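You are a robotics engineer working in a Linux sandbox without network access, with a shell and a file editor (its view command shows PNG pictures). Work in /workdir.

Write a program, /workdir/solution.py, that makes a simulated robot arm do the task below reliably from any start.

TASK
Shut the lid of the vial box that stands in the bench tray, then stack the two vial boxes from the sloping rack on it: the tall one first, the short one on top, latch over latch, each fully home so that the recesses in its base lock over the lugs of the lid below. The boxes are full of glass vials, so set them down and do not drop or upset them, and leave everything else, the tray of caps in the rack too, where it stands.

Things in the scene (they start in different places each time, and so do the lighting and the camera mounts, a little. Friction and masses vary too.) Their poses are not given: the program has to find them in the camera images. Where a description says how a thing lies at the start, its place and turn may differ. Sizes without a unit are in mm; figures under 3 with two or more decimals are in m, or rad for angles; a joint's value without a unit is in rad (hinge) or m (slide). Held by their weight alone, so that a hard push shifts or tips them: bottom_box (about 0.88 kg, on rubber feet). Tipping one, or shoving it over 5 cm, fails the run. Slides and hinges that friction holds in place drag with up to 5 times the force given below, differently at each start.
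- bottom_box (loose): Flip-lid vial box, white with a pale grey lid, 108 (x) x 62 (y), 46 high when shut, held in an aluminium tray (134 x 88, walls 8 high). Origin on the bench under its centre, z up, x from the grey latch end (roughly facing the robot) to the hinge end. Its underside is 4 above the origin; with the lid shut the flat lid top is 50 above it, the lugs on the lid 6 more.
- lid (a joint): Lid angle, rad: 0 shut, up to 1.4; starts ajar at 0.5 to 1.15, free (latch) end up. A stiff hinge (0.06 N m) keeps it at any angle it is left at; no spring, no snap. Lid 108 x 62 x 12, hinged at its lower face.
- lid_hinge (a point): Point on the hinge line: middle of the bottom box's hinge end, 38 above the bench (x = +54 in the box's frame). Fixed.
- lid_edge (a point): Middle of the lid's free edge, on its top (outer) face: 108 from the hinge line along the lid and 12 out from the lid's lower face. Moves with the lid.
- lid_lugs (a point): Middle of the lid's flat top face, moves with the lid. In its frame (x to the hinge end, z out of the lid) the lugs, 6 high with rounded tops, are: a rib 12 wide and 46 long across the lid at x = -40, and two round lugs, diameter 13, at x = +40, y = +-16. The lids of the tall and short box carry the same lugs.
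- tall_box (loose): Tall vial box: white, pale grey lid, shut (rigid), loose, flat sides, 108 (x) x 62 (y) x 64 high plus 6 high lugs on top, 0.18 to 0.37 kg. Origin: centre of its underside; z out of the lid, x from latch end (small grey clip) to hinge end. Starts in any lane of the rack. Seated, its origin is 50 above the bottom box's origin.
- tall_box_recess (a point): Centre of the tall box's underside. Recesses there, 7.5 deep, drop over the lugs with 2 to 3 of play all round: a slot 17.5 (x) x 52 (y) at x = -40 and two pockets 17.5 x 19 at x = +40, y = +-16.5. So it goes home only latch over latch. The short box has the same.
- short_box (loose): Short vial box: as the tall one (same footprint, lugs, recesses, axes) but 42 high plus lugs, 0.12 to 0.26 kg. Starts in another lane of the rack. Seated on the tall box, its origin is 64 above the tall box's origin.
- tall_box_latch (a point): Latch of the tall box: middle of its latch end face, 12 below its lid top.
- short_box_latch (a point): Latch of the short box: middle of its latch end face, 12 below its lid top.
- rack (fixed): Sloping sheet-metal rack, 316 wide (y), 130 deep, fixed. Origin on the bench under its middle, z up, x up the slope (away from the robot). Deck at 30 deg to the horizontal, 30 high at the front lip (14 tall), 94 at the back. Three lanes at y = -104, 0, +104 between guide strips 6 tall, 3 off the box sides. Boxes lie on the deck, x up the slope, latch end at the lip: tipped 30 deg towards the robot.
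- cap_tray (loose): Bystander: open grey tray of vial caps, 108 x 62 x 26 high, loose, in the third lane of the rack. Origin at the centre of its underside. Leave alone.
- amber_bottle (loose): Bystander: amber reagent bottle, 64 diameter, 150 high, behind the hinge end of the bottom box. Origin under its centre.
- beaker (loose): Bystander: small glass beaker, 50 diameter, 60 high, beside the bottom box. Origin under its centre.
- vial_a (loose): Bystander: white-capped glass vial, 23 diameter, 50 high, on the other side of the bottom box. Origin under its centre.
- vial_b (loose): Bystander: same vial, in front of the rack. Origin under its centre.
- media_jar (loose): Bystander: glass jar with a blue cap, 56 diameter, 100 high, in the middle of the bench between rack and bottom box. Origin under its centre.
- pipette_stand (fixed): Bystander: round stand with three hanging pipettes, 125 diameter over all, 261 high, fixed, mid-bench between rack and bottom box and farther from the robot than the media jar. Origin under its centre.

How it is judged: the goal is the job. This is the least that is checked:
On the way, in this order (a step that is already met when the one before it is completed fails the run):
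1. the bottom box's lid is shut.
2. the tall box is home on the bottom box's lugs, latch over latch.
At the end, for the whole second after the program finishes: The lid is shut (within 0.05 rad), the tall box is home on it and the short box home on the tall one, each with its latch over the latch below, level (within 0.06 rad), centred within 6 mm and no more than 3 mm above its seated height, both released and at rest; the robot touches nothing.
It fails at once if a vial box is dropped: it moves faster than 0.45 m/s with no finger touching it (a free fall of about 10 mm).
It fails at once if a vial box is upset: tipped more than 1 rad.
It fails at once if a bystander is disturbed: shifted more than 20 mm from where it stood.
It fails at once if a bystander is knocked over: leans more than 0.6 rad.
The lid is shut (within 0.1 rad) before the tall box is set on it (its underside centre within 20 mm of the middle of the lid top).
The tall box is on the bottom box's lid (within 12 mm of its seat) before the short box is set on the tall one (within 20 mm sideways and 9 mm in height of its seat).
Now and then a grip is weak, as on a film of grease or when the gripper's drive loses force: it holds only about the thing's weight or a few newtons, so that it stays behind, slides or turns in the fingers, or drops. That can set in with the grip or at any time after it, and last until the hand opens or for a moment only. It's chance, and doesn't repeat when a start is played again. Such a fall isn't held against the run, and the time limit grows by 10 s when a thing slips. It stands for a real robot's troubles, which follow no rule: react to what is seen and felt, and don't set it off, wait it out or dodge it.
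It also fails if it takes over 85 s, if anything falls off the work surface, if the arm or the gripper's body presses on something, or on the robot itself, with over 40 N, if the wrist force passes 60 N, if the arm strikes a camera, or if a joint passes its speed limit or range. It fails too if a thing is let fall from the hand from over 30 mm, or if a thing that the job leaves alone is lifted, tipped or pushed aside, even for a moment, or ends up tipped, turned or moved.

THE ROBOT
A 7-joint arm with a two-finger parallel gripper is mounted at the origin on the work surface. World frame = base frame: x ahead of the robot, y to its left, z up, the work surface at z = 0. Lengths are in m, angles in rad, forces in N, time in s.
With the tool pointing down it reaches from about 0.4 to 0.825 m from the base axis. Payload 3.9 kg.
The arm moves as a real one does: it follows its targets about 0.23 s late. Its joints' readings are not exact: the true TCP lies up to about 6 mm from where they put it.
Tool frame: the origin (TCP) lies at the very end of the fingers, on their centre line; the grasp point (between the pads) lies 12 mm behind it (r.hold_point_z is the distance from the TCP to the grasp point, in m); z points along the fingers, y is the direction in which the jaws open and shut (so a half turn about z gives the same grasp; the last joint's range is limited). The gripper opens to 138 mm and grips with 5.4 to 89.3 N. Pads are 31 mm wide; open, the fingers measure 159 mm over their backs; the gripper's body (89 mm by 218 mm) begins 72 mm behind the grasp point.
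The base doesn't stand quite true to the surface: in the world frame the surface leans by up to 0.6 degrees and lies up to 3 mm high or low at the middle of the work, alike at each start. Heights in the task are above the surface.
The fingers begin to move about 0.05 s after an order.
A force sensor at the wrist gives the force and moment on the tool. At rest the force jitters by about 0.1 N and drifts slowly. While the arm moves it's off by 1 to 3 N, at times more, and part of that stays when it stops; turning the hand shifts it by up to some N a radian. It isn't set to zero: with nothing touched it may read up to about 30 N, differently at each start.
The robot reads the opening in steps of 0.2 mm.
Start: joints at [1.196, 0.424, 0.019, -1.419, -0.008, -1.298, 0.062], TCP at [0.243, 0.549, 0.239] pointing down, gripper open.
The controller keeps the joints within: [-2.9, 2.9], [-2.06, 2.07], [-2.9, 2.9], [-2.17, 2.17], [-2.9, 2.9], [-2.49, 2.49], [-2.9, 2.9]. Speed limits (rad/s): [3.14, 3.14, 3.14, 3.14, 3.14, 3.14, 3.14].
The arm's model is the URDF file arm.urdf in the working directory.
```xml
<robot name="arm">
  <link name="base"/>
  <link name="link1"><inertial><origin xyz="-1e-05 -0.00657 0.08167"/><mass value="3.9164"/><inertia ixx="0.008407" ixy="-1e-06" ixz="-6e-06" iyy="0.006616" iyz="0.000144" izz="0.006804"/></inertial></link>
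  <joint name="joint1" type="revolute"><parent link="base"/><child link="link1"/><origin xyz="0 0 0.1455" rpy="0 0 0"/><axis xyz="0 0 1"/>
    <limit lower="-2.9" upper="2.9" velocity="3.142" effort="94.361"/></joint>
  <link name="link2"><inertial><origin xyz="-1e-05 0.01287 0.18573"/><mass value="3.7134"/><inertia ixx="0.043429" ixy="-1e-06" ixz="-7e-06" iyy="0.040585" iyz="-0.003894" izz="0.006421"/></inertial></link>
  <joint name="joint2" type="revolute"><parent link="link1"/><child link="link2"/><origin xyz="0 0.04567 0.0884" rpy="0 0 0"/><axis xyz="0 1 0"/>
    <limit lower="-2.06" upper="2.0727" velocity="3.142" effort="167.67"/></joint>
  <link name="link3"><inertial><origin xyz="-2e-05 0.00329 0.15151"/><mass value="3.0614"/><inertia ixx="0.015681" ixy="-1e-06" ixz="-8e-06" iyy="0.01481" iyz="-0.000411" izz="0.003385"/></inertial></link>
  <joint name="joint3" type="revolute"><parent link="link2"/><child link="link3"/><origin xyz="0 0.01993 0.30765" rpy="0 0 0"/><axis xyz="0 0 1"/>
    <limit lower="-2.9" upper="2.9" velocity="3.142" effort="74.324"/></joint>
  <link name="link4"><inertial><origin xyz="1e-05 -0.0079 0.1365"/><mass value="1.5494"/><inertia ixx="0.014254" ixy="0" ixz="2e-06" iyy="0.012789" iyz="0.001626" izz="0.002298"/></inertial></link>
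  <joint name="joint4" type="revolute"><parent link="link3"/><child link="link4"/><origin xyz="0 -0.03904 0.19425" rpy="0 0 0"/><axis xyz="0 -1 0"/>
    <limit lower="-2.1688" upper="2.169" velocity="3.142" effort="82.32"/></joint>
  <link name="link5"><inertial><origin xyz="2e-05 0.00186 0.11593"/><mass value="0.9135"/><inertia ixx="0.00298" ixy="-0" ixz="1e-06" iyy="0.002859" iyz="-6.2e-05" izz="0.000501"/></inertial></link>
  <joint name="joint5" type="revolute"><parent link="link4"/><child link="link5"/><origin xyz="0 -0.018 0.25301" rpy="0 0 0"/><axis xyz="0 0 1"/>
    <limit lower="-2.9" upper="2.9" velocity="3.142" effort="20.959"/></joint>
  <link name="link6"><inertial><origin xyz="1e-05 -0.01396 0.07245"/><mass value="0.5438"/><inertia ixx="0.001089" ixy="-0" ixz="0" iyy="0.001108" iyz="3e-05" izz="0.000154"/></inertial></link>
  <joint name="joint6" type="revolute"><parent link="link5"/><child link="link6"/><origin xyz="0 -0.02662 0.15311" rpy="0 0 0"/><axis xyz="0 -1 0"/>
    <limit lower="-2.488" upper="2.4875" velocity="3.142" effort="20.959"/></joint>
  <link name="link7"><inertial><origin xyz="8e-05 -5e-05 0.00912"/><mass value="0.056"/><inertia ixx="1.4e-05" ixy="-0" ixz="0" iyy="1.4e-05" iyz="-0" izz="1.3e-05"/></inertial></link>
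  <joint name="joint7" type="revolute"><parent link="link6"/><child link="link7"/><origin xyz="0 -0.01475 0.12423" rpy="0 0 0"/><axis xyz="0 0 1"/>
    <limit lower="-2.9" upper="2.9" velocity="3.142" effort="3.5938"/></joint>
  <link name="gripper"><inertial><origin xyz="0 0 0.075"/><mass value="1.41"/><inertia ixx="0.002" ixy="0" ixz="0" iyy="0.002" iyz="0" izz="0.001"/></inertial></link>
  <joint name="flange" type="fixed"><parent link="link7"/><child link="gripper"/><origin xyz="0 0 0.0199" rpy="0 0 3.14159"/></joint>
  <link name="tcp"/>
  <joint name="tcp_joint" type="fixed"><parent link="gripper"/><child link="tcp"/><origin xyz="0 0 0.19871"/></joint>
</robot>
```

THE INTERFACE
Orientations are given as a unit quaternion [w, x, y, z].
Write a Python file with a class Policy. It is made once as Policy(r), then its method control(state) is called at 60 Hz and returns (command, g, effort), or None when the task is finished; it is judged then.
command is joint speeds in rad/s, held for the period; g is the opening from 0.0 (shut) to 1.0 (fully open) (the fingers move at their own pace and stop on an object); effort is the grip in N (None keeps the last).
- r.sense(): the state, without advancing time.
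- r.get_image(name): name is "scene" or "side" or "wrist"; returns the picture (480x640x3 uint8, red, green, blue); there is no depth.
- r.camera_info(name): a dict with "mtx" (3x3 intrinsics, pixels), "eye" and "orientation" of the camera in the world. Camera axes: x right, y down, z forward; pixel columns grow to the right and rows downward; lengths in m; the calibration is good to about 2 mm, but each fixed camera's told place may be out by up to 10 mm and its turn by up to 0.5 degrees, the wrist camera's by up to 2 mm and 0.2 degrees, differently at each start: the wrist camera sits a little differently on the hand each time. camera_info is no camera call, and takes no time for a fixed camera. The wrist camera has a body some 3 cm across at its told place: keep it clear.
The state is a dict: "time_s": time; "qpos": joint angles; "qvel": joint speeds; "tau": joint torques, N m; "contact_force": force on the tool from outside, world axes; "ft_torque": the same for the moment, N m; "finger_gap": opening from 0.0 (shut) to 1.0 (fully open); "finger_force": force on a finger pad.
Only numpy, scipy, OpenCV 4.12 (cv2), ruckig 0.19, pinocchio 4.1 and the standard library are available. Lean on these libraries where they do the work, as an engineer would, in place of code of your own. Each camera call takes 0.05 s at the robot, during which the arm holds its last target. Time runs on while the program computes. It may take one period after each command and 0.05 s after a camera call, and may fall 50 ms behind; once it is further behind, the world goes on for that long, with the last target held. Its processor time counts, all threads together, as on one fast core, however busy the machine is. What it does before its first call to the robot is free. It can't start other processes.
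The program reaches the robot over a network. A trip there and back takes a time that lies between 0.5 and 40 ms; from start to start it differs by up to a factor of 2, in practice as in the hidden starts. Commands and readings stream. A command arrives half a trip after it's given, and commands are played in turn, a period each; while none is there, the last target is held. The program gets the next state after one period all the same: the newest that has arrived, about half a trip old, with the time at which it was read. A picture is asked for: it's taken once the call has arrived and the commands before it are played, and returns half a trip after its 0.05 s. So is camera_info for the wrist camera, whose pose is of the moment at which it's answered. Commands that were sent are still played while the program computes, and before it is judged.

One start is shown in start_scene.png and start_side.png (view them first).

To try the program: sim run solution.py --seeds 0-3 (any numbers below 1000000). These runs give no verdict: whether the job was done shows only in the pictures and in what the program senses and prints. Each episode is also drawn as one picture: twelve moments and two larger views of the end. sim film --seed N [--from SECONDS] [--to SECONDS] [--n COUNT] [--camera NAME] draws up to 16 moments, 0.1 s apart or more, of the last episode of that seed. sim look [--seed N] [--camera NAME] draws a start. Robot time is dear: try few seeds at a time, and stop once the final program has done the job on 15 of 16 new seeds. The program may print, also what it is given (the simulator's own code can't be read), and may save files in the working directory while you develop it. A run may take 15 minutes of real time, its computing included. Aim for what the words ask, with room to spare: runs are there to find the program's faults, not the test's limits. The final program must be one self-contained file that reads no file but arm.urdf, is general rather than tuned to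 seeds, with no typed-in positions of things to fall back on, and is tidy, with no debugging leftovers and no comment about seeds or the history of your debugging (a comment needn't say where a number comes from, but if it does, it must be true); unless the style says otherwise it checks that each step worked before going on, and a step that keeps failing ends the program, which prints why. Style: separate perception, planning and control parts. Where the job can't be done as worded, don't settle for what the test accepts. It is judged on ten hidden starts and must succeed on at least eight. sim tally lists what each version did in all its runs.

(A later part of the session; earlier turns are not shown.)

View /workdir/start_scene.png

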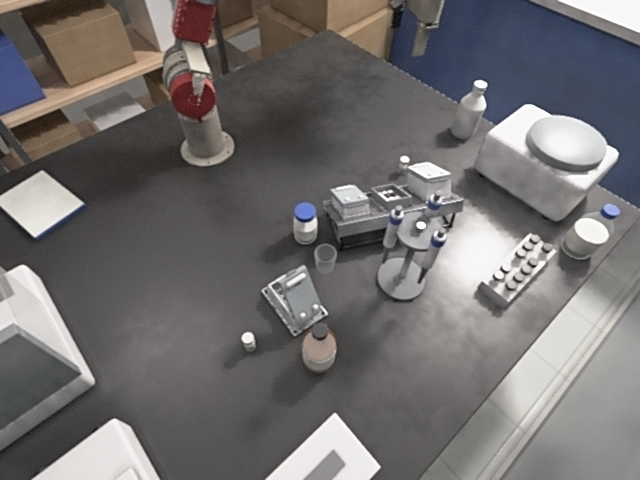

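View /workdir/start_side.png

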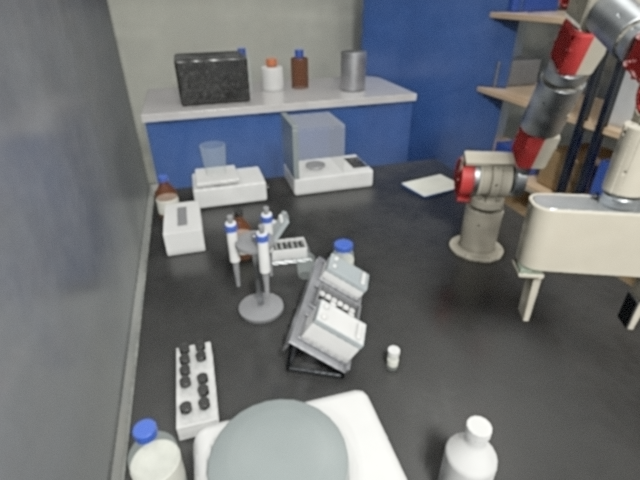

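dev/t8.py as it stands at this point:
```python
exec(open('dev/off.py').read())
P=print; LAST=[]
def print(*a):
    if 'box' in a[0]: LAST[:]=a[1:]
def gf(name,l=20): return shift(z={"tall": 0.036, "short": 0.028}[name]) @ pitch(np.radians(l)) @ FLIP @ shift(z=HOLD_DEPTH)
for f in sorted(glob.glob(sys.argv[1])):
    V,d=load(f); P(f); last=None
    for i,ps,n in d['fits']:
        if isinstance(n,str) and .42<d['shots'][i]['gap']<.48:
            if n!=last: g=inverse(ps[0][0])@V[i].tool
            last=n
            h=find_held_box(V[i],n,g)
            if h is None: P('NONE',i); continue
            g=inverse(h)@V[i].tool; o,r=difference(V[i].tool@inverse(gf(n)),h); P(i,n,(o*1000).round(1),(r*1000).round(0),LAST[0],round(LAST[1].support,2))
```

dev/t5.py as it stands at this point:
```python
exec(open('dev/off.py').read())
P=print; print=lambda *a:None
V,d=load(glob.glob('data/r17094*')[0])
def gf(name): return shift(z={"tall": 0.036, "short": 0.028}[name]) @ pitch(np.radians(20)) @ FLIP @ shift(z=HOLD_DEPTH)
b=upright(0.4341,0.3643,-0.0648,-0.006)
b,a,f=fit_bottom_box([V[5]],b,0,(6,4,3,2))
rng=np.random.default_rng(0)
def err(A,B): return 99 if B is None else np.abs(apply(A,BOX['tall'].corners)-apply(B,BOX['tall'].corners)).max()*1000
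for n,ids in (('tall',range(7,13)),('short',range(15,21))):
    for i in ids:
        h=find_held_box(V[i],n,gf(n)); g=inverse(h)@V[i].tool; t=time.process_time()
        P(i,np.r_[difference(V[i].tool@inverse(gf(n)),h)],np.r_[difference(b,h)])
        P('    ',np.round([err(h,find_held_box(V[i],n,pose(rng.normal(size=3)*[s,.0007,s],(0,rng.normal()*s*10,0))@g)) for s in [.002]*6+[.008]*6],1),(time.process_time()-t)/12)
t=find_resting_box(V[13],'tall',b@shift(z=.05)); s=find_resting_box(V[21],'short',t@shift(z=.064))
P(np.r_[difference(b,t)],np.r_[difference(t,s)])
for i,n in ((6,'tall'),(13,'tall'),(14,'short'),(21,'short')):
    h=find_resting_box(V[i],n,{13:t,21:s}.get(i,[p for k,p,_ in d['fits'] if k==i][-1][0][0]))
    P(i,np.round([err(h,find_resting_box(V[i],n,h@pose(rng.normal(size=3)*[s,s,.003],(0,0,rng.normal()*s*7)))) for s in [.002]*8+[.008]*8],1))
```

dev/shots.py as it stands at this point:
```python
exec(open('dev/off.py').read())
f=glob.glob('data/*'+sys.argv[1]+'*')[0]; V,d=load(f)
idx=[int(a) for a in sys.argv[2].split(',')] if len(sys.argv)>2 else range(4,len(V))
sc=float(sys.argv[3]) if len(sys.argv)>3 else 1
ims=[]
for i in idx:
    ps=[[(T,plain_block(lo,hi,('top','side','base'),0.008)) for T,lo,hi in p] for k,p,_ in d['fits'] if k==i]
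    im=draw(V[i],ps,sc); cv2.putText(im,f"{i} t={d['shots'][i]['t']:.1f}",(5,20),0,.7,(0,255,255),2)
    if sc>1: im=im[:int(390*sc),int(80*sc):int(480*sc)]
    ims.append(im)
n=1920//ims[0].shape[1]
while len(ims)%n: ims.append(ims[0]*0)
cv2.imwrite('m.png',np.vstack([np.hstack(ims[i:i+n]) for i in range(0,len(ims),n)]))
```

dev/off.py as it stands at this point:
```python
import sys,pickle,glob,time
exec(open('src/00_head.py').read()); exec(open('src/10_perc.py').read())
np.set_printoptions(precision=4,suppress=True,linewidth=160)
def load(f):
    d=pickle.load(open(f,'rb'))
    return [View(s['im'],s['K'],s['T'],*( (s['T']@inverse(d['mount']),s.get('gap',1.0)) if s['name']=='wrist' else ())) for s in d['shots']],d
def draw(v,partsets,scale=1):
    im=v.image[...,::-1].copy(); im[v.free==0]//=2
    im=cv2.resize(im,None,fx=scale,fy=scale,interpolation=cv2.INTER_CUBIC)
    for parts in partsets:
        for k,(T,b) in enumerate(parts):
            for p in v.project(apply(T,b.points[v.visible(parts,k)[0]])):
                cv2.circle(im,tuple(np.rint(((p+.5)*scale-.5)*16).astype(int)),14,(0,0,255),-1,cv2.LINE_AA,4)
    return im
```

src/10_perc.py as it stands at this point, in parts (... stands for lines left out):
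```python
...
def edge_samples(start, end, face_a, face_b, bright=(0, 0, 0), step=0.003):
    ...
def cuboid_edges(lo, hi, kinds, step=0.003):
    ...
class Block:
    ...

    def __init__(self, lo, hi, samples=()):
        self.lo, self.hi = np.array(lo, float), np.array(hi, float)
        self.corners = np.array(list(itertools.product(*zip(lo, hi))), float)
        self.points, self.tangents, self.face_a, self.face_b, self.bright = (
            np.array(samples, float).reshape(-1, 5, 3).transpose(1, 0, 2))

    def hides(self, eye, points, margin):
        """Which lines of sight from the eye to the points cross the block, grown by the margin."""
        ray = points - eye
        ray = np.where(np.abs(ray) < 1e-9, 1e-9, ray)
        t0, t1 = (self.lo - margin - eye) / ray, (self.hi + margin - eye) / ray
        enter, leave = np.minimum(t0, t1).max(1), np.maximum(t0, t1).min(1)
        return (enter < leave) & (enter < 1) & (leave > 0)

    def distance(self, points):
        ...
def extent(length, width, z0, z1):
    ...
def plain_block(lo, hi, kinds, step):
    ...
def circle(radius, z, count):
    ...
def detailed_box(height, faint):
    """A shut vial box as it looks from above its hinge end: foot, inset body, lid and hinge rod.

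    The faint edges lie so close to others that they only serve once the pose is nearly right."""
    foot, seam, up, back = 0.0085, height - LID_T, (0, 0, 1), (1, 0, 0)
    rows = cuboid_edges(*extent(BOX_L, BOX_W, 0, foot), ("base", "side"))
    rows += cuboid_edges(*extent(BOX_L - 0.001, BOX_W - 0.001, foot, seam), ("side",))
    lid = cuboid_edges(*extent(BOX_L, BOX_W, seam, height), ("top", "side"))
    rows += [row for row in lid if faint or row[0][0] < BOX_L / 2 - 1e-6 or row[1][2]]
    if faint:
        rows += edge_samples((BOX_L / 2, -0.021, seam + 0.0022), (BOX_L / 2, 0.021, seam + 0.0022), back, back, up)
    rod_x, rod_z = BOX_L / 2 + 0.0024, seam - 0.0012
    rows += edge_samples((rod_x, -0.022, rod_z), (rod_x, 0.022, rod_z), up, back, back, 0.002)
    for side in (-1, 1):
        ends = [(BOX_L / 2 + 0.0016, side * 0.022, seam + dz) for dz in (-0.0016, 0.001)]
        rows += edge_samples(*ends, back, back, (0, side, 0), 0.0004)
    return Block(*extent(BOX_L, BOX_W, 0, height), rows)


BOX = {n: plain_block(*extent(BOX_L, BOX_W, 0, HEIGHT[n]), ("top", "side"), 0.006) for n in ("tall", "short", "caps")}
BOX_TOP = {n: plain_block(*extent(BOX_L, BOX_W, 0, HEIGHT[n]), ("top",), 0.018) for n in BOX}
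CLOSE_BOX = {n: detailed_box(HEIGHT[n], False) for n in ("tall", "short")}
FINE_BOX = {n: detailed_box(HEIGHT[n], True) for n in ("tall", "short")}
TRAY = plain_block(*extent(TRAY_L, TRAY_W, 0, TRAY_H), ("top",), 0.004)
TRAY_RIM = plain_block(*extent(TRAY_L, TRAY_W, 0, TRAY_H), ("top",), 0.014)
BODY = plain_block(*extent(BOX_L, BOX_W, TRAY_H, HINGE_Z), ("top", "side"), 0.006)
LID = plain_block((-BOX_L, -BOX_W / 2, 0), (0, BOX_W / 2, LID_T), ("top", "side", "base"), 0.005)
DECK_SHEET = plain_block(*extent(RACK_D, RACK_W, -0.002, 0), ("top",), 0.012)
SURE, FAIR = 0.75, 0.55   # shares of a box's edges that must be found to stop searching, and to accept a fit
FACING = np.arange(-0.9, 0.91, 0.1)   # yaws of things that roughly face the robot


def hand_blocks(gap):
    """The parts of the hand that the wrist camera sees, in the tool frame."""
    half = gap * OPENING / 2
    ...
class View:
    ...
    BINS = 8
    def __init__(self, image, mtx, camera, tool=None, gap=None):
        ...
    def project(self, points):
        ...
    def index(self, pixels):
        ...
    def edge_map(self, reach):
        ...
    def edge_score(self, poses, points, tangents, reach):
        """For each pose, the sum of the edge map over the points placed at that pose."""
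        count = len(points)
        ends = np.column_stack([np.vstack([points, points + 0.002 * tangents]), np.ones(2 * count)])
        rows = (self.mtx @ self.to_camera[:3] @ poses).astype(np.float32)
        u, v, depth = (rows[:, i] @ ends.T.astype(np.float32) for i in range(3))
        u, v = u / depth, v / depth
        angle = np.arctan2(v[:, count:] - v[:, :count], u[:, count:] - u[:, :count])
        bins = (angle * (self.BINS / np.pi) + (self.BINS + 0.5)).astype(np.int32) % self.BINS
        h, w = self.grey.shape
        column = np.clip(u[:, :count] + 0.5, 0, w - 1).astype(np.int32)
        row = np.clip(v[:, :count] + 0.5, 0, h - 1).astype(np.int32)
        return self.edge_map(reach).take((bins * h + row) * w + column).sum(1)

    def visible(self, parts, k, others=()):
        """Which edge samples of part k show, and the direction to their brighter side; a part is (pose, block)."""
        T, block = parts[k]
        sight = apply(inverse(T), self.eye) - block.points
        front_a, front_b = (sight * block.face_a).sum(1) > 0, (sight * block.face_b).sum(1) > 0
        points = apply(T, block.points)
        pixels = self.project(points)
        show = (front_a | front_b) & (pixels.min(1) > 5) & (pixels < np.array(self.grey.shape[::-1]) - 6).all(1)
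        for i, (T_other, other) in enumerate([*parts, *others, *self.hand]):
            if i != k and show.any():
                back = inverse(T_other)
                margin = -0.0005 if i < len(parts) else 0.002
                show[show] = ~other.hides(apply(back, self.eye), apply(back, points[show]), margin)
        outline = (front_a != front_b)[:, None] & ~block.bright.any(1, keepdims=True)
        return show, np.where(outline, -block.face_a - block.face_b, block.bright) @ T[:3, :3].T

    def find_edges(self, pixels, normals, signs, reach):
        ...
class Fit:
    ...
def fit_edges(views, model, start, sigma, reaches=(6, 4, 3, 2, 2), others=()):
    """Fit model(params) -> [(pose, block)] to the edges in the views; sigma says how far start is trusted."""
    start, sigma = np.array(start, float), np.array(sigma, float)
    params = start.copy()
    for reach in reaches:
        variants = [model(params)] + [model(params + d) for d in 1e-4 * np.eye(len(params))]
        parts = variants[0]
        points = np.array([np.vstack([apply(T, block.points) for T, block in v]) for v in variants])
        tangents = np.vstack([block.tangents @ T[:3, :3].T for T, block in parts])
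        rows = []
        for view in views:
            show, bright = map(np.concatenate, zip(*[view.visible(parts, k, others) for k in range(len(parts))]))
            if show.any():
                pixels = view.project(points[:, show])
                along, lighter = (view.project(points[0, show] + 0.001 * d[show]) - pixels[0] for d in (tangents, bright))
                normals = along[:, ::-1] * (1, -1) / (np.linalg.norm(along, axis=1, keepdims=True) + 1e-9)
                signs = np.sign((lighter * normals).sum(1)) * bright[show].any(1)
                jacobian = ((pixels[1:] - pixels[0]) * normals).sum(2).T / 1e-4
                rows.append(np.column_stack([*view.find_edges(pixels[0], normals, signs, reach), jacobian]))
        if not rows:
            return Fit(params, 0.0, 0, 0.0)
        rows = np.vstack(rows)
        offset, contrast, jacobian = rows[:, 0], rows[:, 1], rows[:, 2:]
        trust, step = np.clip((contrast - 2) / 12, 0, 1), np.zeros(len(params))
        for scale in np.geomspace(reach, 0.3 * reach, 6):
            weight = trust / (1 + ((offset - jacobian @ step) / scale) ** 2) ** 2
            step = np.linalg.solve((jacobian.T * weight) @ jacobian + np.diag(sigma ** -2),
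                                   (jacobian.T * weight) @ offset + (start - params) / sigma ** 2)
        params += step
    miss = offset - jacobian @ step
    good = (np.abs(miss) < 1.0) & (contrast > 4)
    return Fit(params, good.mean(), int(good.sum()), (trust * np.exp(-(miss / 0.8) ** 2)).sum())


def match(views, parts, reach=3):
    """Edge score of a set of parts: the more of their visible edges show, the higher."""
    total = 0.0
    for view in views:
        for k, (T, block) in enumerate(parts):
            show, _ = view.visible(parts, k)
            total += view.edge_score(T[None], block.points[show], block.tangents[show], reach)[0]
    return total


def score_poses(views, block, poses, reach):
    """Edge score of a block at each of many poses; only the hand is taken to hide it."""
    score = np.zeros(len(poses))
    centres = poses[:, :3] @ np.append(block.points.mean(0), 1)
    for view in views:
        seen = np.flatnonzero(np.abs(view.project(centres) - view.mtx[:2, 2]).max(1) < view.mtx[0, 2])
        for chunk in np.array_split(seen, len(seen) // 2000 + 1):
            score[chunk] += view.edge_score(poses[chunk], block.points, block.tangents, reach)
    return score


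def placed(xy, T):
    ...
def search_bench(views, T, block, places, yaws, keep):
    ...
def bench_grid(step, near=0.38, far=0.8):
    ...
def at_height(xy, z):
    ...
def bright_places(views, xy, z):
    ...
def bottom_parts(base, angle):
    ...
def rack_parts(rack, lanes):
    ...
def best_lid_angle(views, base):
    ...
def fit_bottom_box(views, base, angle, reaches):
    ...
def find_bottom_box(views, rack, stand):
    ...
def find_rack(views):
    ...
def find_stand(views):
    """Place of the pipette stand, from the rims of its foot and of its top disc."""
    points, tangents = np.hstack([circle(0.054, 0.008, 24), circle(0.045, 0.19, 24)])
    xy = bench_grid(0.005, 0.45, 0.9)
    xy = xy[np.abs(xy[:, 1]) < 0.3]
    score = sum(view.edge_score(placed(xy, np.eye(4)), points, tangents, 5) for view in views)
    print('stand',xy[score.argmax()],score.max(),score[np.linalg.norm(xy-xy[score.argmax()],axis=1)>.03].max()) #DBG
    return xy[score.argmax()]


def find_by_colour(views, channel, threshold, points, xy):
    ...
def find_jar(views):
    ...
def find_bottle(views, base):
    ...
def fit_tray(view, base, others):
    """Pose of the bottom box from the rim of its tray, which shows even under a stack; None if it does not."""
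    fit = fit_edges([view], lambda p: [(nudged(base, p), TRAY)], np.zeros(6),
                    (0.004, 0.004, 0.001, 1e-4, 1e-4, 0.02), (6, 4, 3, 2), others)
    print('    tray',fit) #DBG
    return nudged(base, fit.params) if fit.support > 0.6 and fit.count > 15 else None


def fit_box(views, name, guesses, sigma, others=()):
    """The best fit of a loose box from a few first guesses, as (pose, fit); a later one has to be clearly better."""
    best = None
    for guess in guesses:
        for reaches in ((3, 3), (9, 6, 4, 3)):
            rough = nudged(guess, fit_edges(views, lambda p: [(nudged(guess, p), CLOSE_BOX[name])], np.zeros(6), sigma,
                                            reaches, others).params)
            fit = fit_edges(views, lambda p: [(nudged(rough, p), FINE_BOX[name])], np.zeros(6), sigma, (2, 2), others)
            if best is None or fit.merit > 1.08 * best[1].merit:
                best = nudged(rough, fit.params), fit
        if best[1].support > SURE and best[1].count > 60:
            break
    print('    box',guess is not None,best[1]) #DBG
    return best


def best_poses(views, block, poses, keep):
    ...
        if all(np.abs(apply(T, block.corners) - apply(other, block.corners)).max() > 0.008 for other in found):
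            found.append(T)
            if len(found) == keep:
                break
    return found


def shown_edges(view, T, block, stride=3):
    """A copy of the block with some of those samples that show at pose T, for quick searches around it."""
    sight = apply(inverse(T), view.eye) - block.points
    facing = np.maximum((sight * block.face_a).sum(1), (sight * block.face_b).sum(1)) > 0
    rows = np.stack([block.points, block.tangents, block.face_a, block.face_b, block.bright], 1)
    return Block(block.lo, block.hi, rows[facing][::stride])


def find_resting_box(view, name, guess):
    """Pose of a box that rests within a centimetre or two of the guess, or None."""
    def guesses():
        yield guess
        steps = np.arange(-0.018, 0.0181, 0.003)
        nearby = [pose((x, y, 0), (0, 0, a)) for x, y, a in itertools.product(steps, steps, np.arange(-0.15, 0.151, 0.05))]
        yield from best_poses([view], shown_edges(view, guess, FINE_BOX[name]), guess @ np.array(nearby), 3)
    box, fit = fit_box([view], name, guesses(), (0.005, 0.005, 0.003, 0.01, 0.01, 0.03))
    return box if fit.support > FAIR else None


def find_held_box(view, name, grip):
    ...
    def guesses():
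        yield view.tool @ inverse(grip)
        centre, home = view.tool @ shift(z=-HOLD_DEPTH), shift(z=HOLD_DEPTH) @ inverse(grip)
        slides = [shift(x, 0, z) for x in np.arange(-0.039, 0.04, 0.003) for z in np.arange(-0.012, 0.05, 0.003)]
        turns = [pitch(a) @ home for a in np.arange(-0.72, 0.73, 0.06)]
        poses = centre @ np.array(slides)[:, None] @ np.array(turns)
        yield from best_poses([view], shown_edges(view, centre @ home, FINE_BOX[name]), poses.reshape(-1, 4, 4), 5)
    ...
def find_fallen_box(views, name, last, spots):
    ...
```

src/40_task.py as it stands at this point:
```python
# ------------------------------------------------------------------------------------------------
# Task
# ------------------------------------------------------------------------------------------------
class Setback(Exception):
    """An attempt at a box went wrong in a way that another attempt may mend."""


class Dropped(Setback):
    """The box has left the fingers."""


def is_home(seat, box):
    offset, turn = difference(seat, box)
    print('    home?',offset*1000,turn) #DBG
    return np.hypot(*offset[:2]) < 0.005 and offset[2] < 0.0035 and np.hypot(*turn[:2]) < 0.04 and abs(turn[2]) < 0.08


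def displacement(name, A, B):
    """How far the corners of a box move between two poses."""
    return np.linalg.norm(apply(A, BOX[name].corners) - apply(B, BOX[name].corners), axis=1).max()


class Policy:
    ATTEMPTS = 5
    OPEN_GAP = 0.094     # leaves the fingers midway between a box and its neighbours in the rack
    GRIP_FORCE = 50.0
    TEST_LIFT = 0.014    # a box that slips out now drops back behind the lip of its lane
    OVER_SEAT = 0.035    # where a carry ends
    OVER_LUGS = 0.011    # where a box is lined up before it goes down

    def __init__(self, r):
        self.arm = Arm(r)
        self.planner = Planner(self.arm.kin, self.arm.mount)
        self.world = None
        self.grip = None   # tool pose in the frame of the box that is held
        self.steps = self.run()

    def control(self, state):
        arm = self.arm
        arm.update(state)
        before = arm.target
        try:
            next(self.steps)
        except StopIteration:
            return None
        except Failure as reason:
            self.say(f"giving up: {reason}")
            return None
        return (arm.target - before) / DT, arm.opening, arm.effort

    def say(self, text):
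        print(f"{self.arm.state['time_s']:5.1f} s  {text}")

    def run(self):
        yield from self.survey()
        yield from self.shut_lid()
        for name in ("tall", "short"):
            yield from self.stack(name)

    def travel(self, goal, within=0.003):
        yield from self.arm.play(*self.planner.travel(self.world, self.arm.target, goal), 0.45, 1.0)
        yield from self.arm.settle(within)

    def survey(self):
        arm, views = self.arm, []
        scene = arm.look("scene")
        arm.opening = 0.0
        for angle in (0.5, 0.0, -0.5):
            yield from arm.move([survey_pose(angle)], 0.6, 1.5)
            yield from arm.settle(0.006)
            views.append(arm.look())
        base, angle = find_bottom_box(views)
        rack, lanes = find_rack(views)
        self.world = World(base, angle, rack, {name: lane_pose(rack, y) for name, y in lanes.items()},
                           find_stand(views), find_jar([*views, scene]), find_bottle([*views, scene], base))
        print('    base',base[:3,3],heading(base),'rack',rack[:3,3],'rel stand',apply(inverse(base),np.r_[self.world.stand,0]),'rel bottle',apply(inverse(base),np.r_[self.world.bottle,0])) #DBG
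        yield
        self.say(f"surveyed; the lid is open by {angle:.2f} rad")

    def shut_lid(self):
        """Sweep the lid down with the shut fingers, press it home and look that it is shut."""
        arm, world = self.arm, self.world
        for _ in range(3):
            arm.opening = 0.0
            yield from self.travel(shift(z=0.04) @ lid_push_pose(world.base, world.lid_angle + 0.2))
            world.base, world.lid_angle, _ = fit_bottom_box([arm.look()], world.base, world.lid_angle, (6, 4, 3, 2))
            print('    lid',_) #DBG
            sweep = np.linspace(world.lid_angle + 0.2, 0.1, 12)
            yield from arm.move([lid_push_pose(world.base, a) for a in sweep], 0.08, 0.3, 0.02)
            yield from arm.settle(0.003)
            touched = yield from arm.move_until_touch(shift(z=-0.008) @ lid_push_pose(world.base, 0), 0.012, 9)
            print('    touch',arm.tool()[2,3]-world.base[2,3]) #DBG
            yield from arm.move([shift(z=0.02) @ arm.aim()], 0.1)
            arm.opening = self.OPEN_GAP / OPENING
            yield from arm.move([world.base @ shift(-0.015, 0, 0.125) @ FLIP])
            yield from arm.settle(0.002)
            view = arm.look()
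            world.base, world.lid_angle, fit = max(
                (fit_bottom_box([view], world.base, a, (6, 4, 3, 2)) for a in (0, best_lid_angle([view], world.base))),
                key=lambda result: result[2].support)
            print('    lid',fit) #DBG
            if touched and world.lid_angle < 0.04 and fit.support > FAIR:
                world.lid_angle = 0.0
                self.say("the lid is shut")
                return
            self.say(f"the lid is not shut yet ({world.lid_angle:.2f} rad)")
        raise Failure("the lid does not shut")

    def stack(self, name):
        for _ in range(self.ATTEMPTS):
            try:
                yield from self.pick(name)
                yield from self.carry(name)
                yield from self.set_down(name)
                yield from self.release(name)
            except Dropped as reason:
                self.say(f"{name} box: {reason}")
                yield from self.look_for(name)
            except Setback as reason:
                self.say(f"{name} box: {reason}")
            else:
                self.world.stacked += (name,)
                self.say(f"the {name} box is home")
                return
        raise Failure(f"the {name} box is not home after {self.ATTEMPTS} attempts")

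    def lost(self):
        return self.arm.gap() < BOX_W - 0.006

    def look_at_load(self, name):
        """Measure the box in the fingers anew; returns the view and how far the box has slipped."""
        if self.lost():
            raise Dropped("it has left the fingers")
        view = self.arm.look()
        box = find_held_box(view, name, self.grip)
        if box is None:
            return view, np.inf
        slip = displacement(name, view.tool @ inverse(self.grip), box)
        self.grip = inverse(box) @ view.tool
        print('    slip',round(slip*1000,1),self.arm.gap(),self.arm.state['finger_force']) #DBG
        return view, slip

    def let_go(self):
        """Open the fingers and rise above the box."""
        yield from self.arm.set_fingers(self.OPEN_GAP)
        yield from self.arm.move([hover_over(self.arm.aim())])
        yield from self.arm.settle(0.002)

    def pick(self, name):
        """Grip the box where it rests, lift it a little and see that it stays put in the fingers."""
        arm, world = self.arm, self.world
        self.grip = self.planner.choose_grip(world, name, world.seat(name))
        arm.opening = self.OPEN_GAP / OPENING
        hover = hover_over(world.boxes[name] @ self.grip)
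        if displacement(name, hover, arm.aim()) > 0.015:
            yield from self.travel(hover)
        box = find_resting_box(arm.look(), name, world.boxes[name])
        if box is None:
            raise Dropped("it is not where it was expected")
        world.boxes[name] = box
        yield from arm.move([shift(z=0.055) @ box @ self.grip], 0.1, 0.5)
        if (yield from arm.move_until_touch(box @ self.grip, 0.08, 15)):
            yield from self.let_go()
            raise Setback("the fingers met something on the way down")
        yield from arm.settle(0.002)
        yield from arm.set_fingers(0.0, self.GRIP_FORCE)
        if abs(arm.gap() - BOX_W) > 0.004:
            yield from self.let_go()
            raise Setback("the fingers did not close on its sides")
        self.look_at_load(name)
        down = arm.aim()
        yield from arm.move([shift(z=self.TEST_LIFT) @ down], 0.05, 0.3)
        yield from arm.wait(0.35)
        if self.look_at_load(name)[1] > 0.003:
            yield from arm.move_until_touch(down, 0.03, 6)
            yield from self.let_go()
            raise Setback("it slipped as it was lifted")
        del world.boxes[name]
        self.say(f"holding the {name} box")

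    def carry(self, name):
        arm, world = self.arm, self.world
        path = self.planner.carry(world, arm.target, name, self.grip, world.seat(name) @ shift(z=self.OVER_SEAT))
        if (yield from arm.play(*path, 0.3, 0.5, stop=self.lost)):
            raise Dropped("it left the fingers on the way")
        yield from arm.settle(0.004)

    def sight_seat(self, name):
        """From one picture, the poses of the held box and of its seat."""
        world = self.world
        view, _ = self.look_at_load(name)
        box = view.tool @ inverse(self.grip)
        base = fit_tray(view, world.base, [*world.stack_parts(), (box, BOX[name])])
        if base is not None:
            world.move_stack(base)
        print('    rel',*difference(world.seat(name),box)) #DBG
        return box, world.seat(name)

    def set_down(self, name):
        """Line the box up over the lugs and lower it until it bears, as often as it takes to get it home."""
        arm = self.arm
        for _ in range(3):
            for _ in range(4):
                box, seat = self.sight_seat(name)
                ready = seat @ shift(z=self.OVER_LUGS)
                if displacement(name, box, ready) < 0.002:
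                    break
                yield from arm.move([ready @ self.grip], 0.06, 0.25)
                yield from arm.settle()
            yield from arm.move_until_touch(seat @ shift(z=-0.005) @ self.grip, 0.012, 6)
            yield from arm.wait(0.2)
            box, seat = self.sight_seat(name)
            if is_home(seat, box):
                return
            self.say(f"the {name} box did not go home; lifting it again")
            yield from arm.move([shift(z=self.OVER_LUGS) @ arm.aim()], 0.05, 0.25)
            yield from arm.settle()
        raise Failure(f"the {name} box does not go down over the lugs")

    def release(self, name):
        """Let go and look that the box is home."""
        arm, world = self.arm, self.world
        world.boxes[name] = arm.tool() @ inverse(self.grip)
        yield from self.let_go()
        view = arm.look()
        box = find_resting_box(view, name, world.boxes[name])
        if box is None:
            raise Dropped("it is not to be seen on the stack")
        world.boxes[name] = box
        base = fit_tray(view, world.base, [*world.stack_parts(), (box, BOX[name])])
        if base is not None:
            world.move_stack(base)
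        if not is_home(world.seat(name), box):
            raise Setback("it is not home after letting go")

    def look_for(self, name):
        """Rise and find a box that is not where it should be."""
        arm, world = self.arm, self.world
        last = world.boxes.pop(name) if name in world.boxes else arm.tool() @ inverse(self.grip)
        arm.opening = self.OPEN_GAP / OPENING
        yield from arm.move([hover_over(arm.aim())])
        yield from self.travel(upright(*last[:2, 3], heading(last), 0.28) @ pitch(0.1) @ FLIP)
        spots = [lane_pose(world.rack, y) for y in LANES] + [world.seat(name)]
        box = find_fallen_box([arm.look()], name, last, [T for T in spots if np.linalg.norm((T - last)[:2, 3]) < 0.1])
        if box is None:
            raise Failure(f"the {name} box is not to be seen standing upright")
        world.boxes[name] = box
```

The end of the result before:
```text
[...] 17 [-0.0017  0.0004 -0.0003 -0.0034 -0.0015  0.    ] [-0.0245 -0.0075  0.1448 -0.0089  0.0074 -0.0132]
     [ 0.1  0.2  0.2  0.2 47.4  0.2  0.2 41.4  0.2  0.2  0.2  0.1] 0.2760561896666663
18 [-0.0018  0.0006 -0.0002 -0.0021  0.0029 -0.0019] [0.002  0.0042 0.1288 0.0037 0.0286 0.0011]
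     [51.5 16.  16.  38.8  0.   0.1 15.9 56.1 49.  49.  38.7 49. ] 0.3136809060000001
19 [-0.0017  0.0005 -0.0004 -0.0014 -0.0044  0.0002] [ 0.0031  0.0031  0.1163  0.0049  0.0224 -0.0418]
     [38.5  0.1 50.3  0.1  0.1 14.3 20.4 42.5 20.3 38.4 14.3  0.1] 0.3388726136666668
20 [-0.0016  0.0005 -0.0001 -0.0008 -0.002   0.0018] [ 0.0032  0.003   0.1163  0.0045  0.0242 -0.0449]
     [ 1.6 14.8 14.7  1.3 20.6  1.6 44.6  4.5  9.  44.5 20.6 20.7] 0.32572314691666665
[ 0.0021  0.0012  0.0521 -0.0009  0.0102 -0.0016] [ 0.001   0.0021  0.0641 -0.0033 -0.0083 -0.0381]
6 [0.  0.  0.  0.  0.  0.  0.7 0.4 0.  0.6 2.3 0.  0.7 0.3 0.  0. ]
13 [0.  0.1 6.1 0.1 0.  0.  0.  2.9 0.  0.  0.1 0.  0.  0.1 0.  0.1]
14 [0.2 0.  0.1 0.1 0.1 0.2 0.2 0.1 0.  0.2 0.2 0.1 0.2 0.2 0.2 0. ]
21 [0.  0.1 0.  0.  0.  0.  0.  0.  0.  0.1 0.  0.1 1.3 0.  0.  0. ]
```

```bash
cd /workdir; cat > dev/t10.py <<'E'
exec(open('dev/off.py').read())
def gf(name,l=20): return shift(z={"tall": 0.036, "short": 0.028}[name]) @ pitch(np.radians(l)) @ FLIP @ shift(z=HOLD_DEPTH)
ims=[]
for tag,i,n,dd in (('r17689',15,'short',np.eye(4)),('r17094',18,'short',pose((.008,0,.006),(0,.1,0))),('r17094',20,'short',pose((-.008,0,.006),(0,.1,0))),('r17094',11,'tall',pose((-.008,0,.01),(0,-.1,0)))):
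    V,d=load(glob.glob('data/'+tag+'*')[0]); v=V[i]
    h=find_held_box(v,n,dd@gf(n)); print(difference(v.tool@inverse(gf(n)),h))
    h0=v.tool@inverse(gf(n))@(shift(-.0056,-.001,-.012) if i==15 else shift(-.0015)); print(fit_box([v],n,[h0],(.005,.002,.005,.005,.06,.005))[1])
    v.free[:]=1; ims.append(draw(v,[[(h,FINE_BOX[n])]],2)[160:780,220:700])
cv2.imwrite('z.png',np.hstack(ims))
E
python3 dev/t10.py
```

View /workdir/z.png

```text
    box True Fit(params=array([-0.0008, -0.    ,  0.0012, -0.    ,  0.0218,  0.0005]), support=np.float64(0.9051724137931034), count=105, merit=np.float64(81.45553538049046))
(array([-0.0293,  0.0007,  0.0118]), array([-0.0001,  0.5665,  0.0007]))
    box True Fit(params=array([-0.0001, -0.0001,  0.0001, -0.0002,  0.0041,  0.0012]), support=np.float64(0.7647058823529411), count=104, merit=np.float64(88.14649710386696))
Fit(params=array([-0.0001, -0.0001,  0.0001, -0.0002,  0.0041,  0.0012]), support=np.float64(0.7647058823529411), count=104, merit=np.float64(88.14649710386696))
    box True Fit(params=array([ 0.0001, -0.    , -0.0002, -0.0007, -0.0069, -0.0008]), support=np.float64(0.9242424242424242), count=122, merit=np.float64(100.06692690727499))
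(array([-0.0018,  0.0006, -0.0002]), array([-0.002 ,  0.0023, -0.0017]))
    box True Fit(params=array([ 0.0001, -0.    , -0.0002, -0.0008, -0.0066, -0.0009]), support=np.float64(0.9166666666666666), count=121, merit=np.float64(99.65859968586848))
Fit(params=array([ 0.0001, -0.    , -0.0002, -0.0008, -0.0066, -0.0009]), support=np.float64(0.9166666666666666), count=121, merit=np.float64(99.65859968586848))
    box True Fit(params=array([ 0.0004, -0.    , -0.0002,  0.0005, -0.0094,  0.0009]), support=np.float64(0.7720588235294118), count=105, merit=np.float64(88.32702132083814))
(array([ 0.0041,  0.0005, -0.0065]), array([ 0.0018, -0.1478,  0.0028]))
    box True Fit(params=array([-0.0002,  0.    ,  0.0002, -0.0005,  0.0067, -0.0004]), support=np.float64(0.9318181818181818), count=123, merit=np.float64(90.80508719016831))
Fit(params=array([-0.0002,  0.    ,  0.0002, -0.0005,  0.0067, -0.0004]), support=np.float64(0.9318181818181818), count=123, merit=np.float64(90.80508719016831))
    box True Fit(params=array([ 0.0001, -0.0001, -0.0001, -0.0004, -0.0049,  0.0015]), support=np.float64(0.8873239436619719), count=126, merit=np.float64(111.80396286703532))
(array([-0.0012,  0.0002, -0.0001]), array([-0.0038,  0.0049,  0.0025]))
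    box True Fit(params=array([ 0.0001, -0.0001, -0.0001, -0.0004, -0.0049,  0.0015]), support=np.float64(0.8873239436619719), count=126, merit=np.float64(111.86871349443788))
Fit(params=array([ 0.0001, -0.0001, -0.0001, -0.0004, -0.0049,  0.0015]), support=np.float64(0.8873239436619719), count=126, merit=np.float64(111.86871349443788))
```

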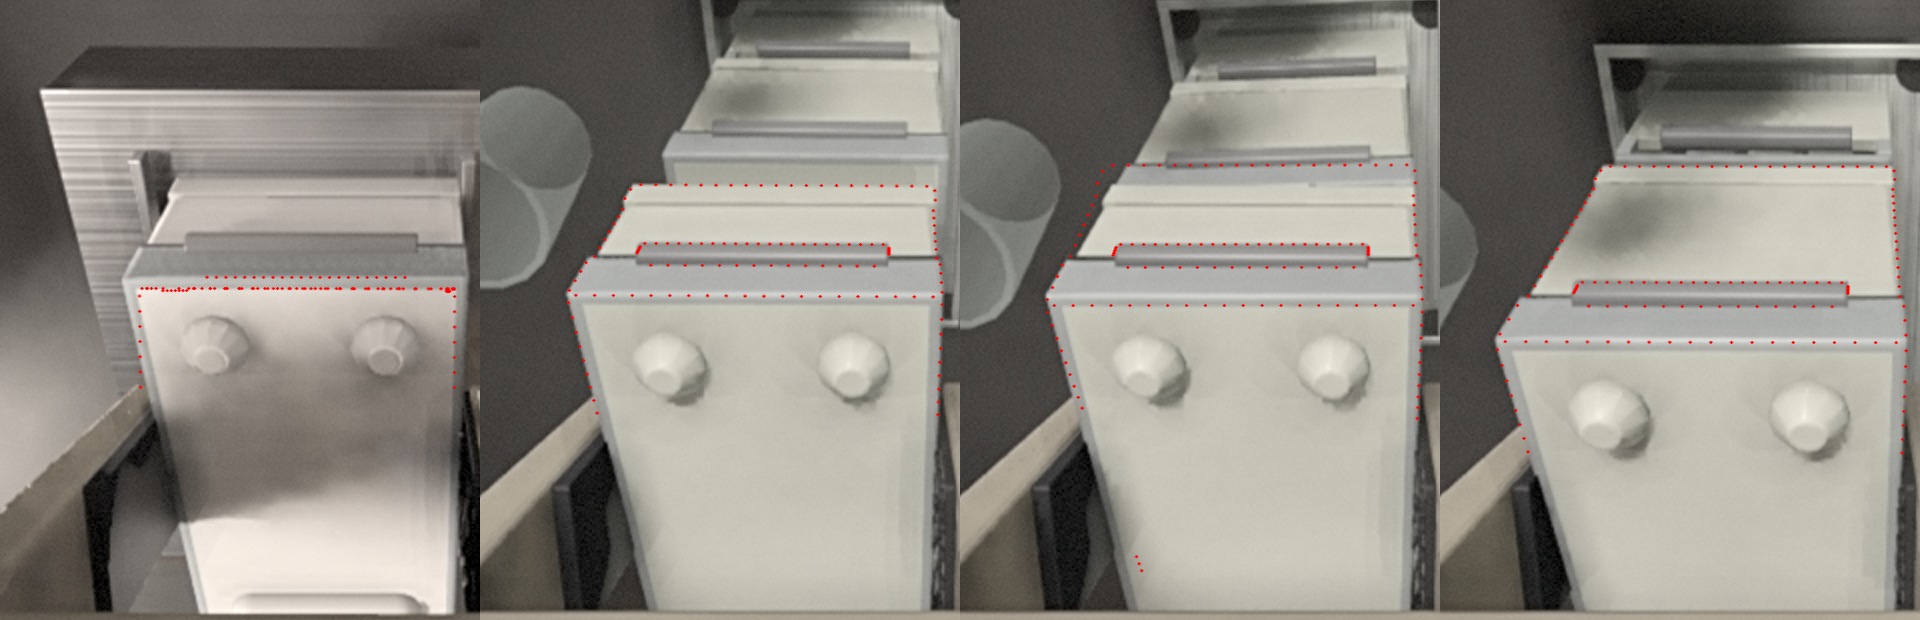

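```bash
cd /workdir; python3 - <<'E'
p=open('src/10_perc.py').read()
p=p.replace('''    def hides(self''','''    def facing(self, eyes):
        """For each of the eyes and each sample, the cosines under which its two faces are seen."""
        span = np.linalg.norm(eyes - self.corners.mean(0), axis=-1, keepdims=True)
        return [(eyes @ face.T - (self.points * face).sum(1)) / span for face in (self.face_a, self.face_b)]

    def thinned(self, stride):
        rows = np.stack([self.points, self.tangents, self.face_a, self.face_b, self.bright], 1)
        return Block(self.lo, self.hi, rows[::stride])

    def hides(self''')
p=p.replace('''        """For each pose, the sum of the edge map over the points placed at that pose."""''','''        """The edge map's value for each pose and each of the points placed at that pose."""''').replace(".take((bins * h + row) * w + column).sum(1)",".take((bins * h + row) * w + column)")
p=p.replace("block.tangents[show], reach)[0]","block.tangents[show], reach).sum()")
p=p.replace("points, tangents, 5) for view in views)","points, tangents, 5).sum(1) for view in views)")
p=p.replace('''        sight = apply(inverse(T), self.eye) - block.points
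        front_a, front_b = (sight * block.face_a).sum(1) > 0, (sight * block.face_b).sum(1) > 0
''','''        cos_a, cos_b = block.facing(apply(inverse(T), self.eye))
''')
p=p.replace("show = (front_a | front_b) & (pixels.min(1) > 5) & (pixels < np.array(self.grey.shape[::-1]) - 6).all(1)","show = (np.maximum(cos_a, cos_b) > GRAZING) & ((pixels > 5) & (pixels < np.array(self.grey.shape[::-1]) - 6)).all(1)")
p=p.replace("outline = (front_a != front_b)[:, None]","outline = (cos_a * cos_b < 0)[:, None]")
p=p.replace('''            score[chunk] += view.edge_score(poses[chunk], block.points, block.tangents, reach)
''','''            eyes = np.einsum("nji,nj->ni", poses[chunk, :3, :3], view.eye - poses[chunk, :3, 3])
            shown = np.maximum(*block.facing(eyes)) > GRAZING
            score[chunk] += (view.edge_score(poses[chunk], block.points, block.tangents, reach) * shown).sum(1)
''')
p=p.replace("only the hand is taken to hide it","only the hand and the block itself are taken to hide it")
p=p.replace("SURE, FAIR = 0.75, 0.55 ","GRAZING = 0.12   # cosine below which a face is seen too nearly edge-on to tell its edges apart\nSURE, FAIR = 0.7, 0.55 ")
a=p.index('def shown_edges'); b=p.index('def find_resting_box'); p=p[:a]+p[b:]
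p=p.replace("shown_edges(view, guess, FINE_BOX[name])","FINE_BOX[name].thinned(2)").replace("shown_edges(view, centre @ home, FINE_BOX[name])","FINE_BOX[name].thinned(3)")
p=p.replace("edge_samples((rod_x, -0.022, rod_z), (rod_x, 0.022, rod_z), up, back, back, 0.002)","edge_samples((rod_x, -0.022, rod_z), (rod_x, 0.022, rod_z), back, back, back, 0.002)")
p=p.replace('''    """The best fit of a loose box from a few first guesses, as (pose, fit); a later one has to be clearly better."""
    best = None
    for guess in guesses:''','''    """The best fit of a loose box from a few guesses, as (pose, fit); the first, if it holds, ends the search."""
    best = None
    for index, guess in enumerate(guesses):''')
p=p.replace("fit.merit > 1.08 * best[1].merit","fit.merit > 1.03 * best[1].merit")
p=p.replace("        if best[1].support > SURE and best[1].count > 60:","        if index == 0 and best[1].support > SURE and displacement(name, guess, best[0]) < 0.004:")
p=p.replace("print('    box',guess is not None,best[1])","print('    box',index,best[1])")
p=p.replace("def fit_box(",'''def displacement(name, A, B):
    """How far the corners of a box move between two poses."""
    return np.linalg.norm(apply(A, BOX[name].corners) - apply(B, BOX[name].corners), axis=1).max()


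def fit_box(''')
p=p.replace("poses.reshape(-1, 4, 4), 5)","poses.reshape(-1, 4, 4), 6)")
p=p.replace("return Fit(params, good.mean(), int(good.sum()), (trust * np.exp(-(miss / 0.8) ** 2)).sum())","return Fit(params, float(good.mean()), int(good.sum()), float(trust @ np.exp(-(miss / 0.8) ** 2)))")
open('src/10_perc.py','w').write(p)
t=open('src/40_task.py').read()
a=t.index('def displacement'); b=t.index('class Policy'); t=t[:a]+t[b:]
open('src/40_task.py','w').write(t)
E
python3 dev/t8.py 'data/r176*'; python3 dev/t5.py
```

```text
data/r17652_7808.pkl
7 tall [ 0.8 -1.1  2.1] [-7.  7. -1.] 0 0.77
8 tall [ 1.  -1.3  2. ] [-10.   3.  -0.] 0 0.82
9 tall [ 0.9 -1.1  1.8] [-9.  4. -2.] 0 0.85
10 tall [ 0.9 -1.2  1.8] [-9.  3. -0.] 0 0.92
11 tall [ 0.8 -1.2  1.8] [-7.  8.  2.] 0 0.89
14 short [ 1.4 -1.   0.4] [ -4. -45.   3.] 0 0.84
15 short [ 1.7 -1.1  0.4] [ -7. -50.   2.] 0 0.79
16 short [ 1.4 -1.2  0.4] [ -8. -43.   5.] 0 0.8
17 short [ 1.5 -1.2  0.1] [ -8. -48.   9.] 0 0.84
18 short [ 2.3 -1.4 -0.6] [-10. -66.   9.] 0 0.8
data/r17657_7807.pkl
7 tall [-0.1 -1.1  0.9] [-5.  9.  4.] 0 0.82
8 tall [ 0.2 -1.3  0.6] [-9.  2.  4.] 0 0.73
9 tall [ 0.  -1.1  0.4] [-6.  1.  3.] 0 0.94
10 tall [ 0.1 -1.   0.2] [-5. -0.  3.] 0 0.99
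11 tall [-0.3 -0.8  0.5] [-3.  8.  1.] 0 0.95
14 short [-0.4 -1.   0.3] [-1. 15.  6.] 0 0.87
15 short [-0.3 -1.1  0.3] [-2. 14.  6.] 0 0.81
16 short [-0.8 -1.  -0.2] [-4. 14.  5.] 0 0.84
17 short [-0.5 -1.1 -0.3] [-4.  9.  7.] 0 0.9
18 short [-0.9 -1.1  0.1] [-6. 19.  6.] 0 0.93
data/r17689_7804.pkl
7 tall [ 0.2 -1.6  1.3] [-4.  6.  5.] 0 0.83
8 tall [ 0.5 -1.8  1. ] [-9. -0.  3.] 0 0.74
9 tall [ 0.4 -1.4  0.7] [-8. -2. -0.] 0 0.87
10 tall [ 0.4 -1.3  0.6] [-7. -3. -0.] 0 0.91
11 tall [ 0.  -1.   0.8] [-3.  4. -2.] 0 0.94
14 short [ 0.2 -1.3  0. ] [-4.  5.  1.] 0 0.74
15 short [ -5.6  -1.3 -11.8] [-6. -2. -0.] 6 0.8
17 short [ 0.4 -1.5  0.7] [-5. 17.  5.] 6 0.73
18 short [ 0.7 -1.4  0.3] [-5.  8.  4.] 0 0.83
19 short [ 0.7 -1.4  0.3] [-8.  5.  3.] 0 0.76
20 short [ 0.7 -1.2 -0.1] [-7.  2.  3.] 0 0.81
21 short [ 1.5 -1.3 -0.6] [ -5. -21.   4.] 0 0.9
7 [-0.0011  0.0001  0.0004 -0.005   0.0069  0.0024] [ 0.0957 -0.4529  0.0586  0.0398 -0.5094  0.1614]
     [0.1 0.1 0.1 0.2 0.1 0.1 0.1 0.1 0.1 0.1 0.1 0.1] 0.7458006595
8 [-0.001   0.0001  0.0003 -0.0051  0.0058  0.003 ] [ 0.0952 -0.4525  0.098   0.0407 -0.509   0.1649]
     [0.1 0.1 0.1 0.1 0.1 0.1 0.1 0.1 0.1 0.1 0.1 0.1] 1.2184046195833333
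9 [-0.0011  0.0003 -0.     -0.0037  0.0043  0.0011] [-0.0304 -0.0059  0.0786 -0.005  -0.0017 -0.0114]
     [0.1 0.1 0.1 0.1 0.1 0.1 0.1 0.1 0.1 0.1 0.1 0.1] 1.1348143075833335
10 [-0.0012  0.0002 -0.     -0.0043  0.0048  0.0017] [ 0.0004  0.0007  0.0609  0.0086 -0.0076 -0.0127]
     [0.1 0.1 0.1 0.1 0.1 0.1 9.6 0.1 0.1 0.1 0.1 0.1] 0.9962575893333335
11 [-0.0012  0.0002 -0.0001 -0.0037  0.005   0.0023] [ 0.0014 -0.0006  0.0577  0.0051 -0.0032 -0.0009]
     [0.1 0.1 0.1 0.1 0.  0.1 0.1 0.1 0.1 0.1 0.1 0.1] 0.9989499077499998
12 [-0.0012  0.0002 -0.     -0.0051  0.0077  0.0019] [ 0.0023  0.0007  0.052   0.0086  0.0015 -0.0101]
     [0.1 0.1 0.1 0.1 0.1 0.1 0.2 0.1 0.1 0.1 0.2 0.1] 0.9947794630833329
15 [-0.0018  0.0004 -0.0001 -0.0033  0.0033  0.0016] [ 0.1124 -0.5552  0.0578  0.0393 -0.5178  0.1603]
     [0.2 0.2 0.2 0.2 0.2 0.2 0.1 0.2 0.2 0.1 0.1 0.1] 1.0417442944166666
16 [-0.0017  0.0005 -0.0003 -0.0031  0.0001  0.0006] [ 0.112  -0.5542  0.0971  0.0418 -0.5193  0.1613]
     [0.1 0.1 0.1 0.1 0.1 0.1 0.1 0.1 0.1 0.2 0.1 0.1] 0.8394808178333335
17 [-0.0017  0.0004 -0.0003 -0.0034 -0.0015  0.    ] [-0.0245 -0.0075  0.1448 -0.0089  0.0074 -0.0136]
     [0.1 0.2 0.2 0.2 0.2 0.2 0.2 0.1 0.2 0.2 0.2 0.1] 0.9520148660000002
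18 [-0.0018  0.0006 -0.0002 -0.0021  0.0029 -0.0019] [0.002  0.0042 0.1289 0.0037 0.0286 0.0007]
     [0.1 0.  0.1 0.  0.  0.1 0.1 0.  0.  0.1 0.1 0. ] 1.0680153765
19 [-0.0017  0.0005 -0.0004 -0.0014 -0.0044  0.0002] [ 0.0031  0.003   0.1163  0.0049  0.0224 -0.0421]
     [0.1 0.1 0.1 0.1 0.1 0.1 0.2 0.1 0.1 0.2 0.1 0.1] 1.1140047855000006
20 [-0.0016  0.0005 -0.0001 -0.0008 -0.002   0.0018] [ 0.0032  0.003   0.1163  0.0045  0.0242 -0.0453]
     [ 1.6  0.3  1.6  0.3 20.6  1.6  0.6  4.5  1.6  1.5  0.4  3.1] 1.0663215824166652
[-0.0038  0.0008  0.0463 -0.0037  0.0263  0.0011] [ 0.0056  0.0024  0.07    0.0025 -0.0224 -0.0415]
6 [0. 0. 0. 0. 0. 0. 0. 0. 0. 0. 0. 0. 0. 0. 0. 0.]
13 [0.  6.8 6.8 6.8 6.8 6.8 6.8 0.  6.8 6.8 6.8 6.8 6.8 6.8 6.8 6.8]
14 [0. 0. 0. 0. 0. 0. 0. 0. 0. 0. 0. 0. 0. 0. 0. 0.]
21 [0.  0.  0.  0.  0.  0.  0.  0.  0.  0.4 0.  0.  0.  0.  0.  0. ]
```

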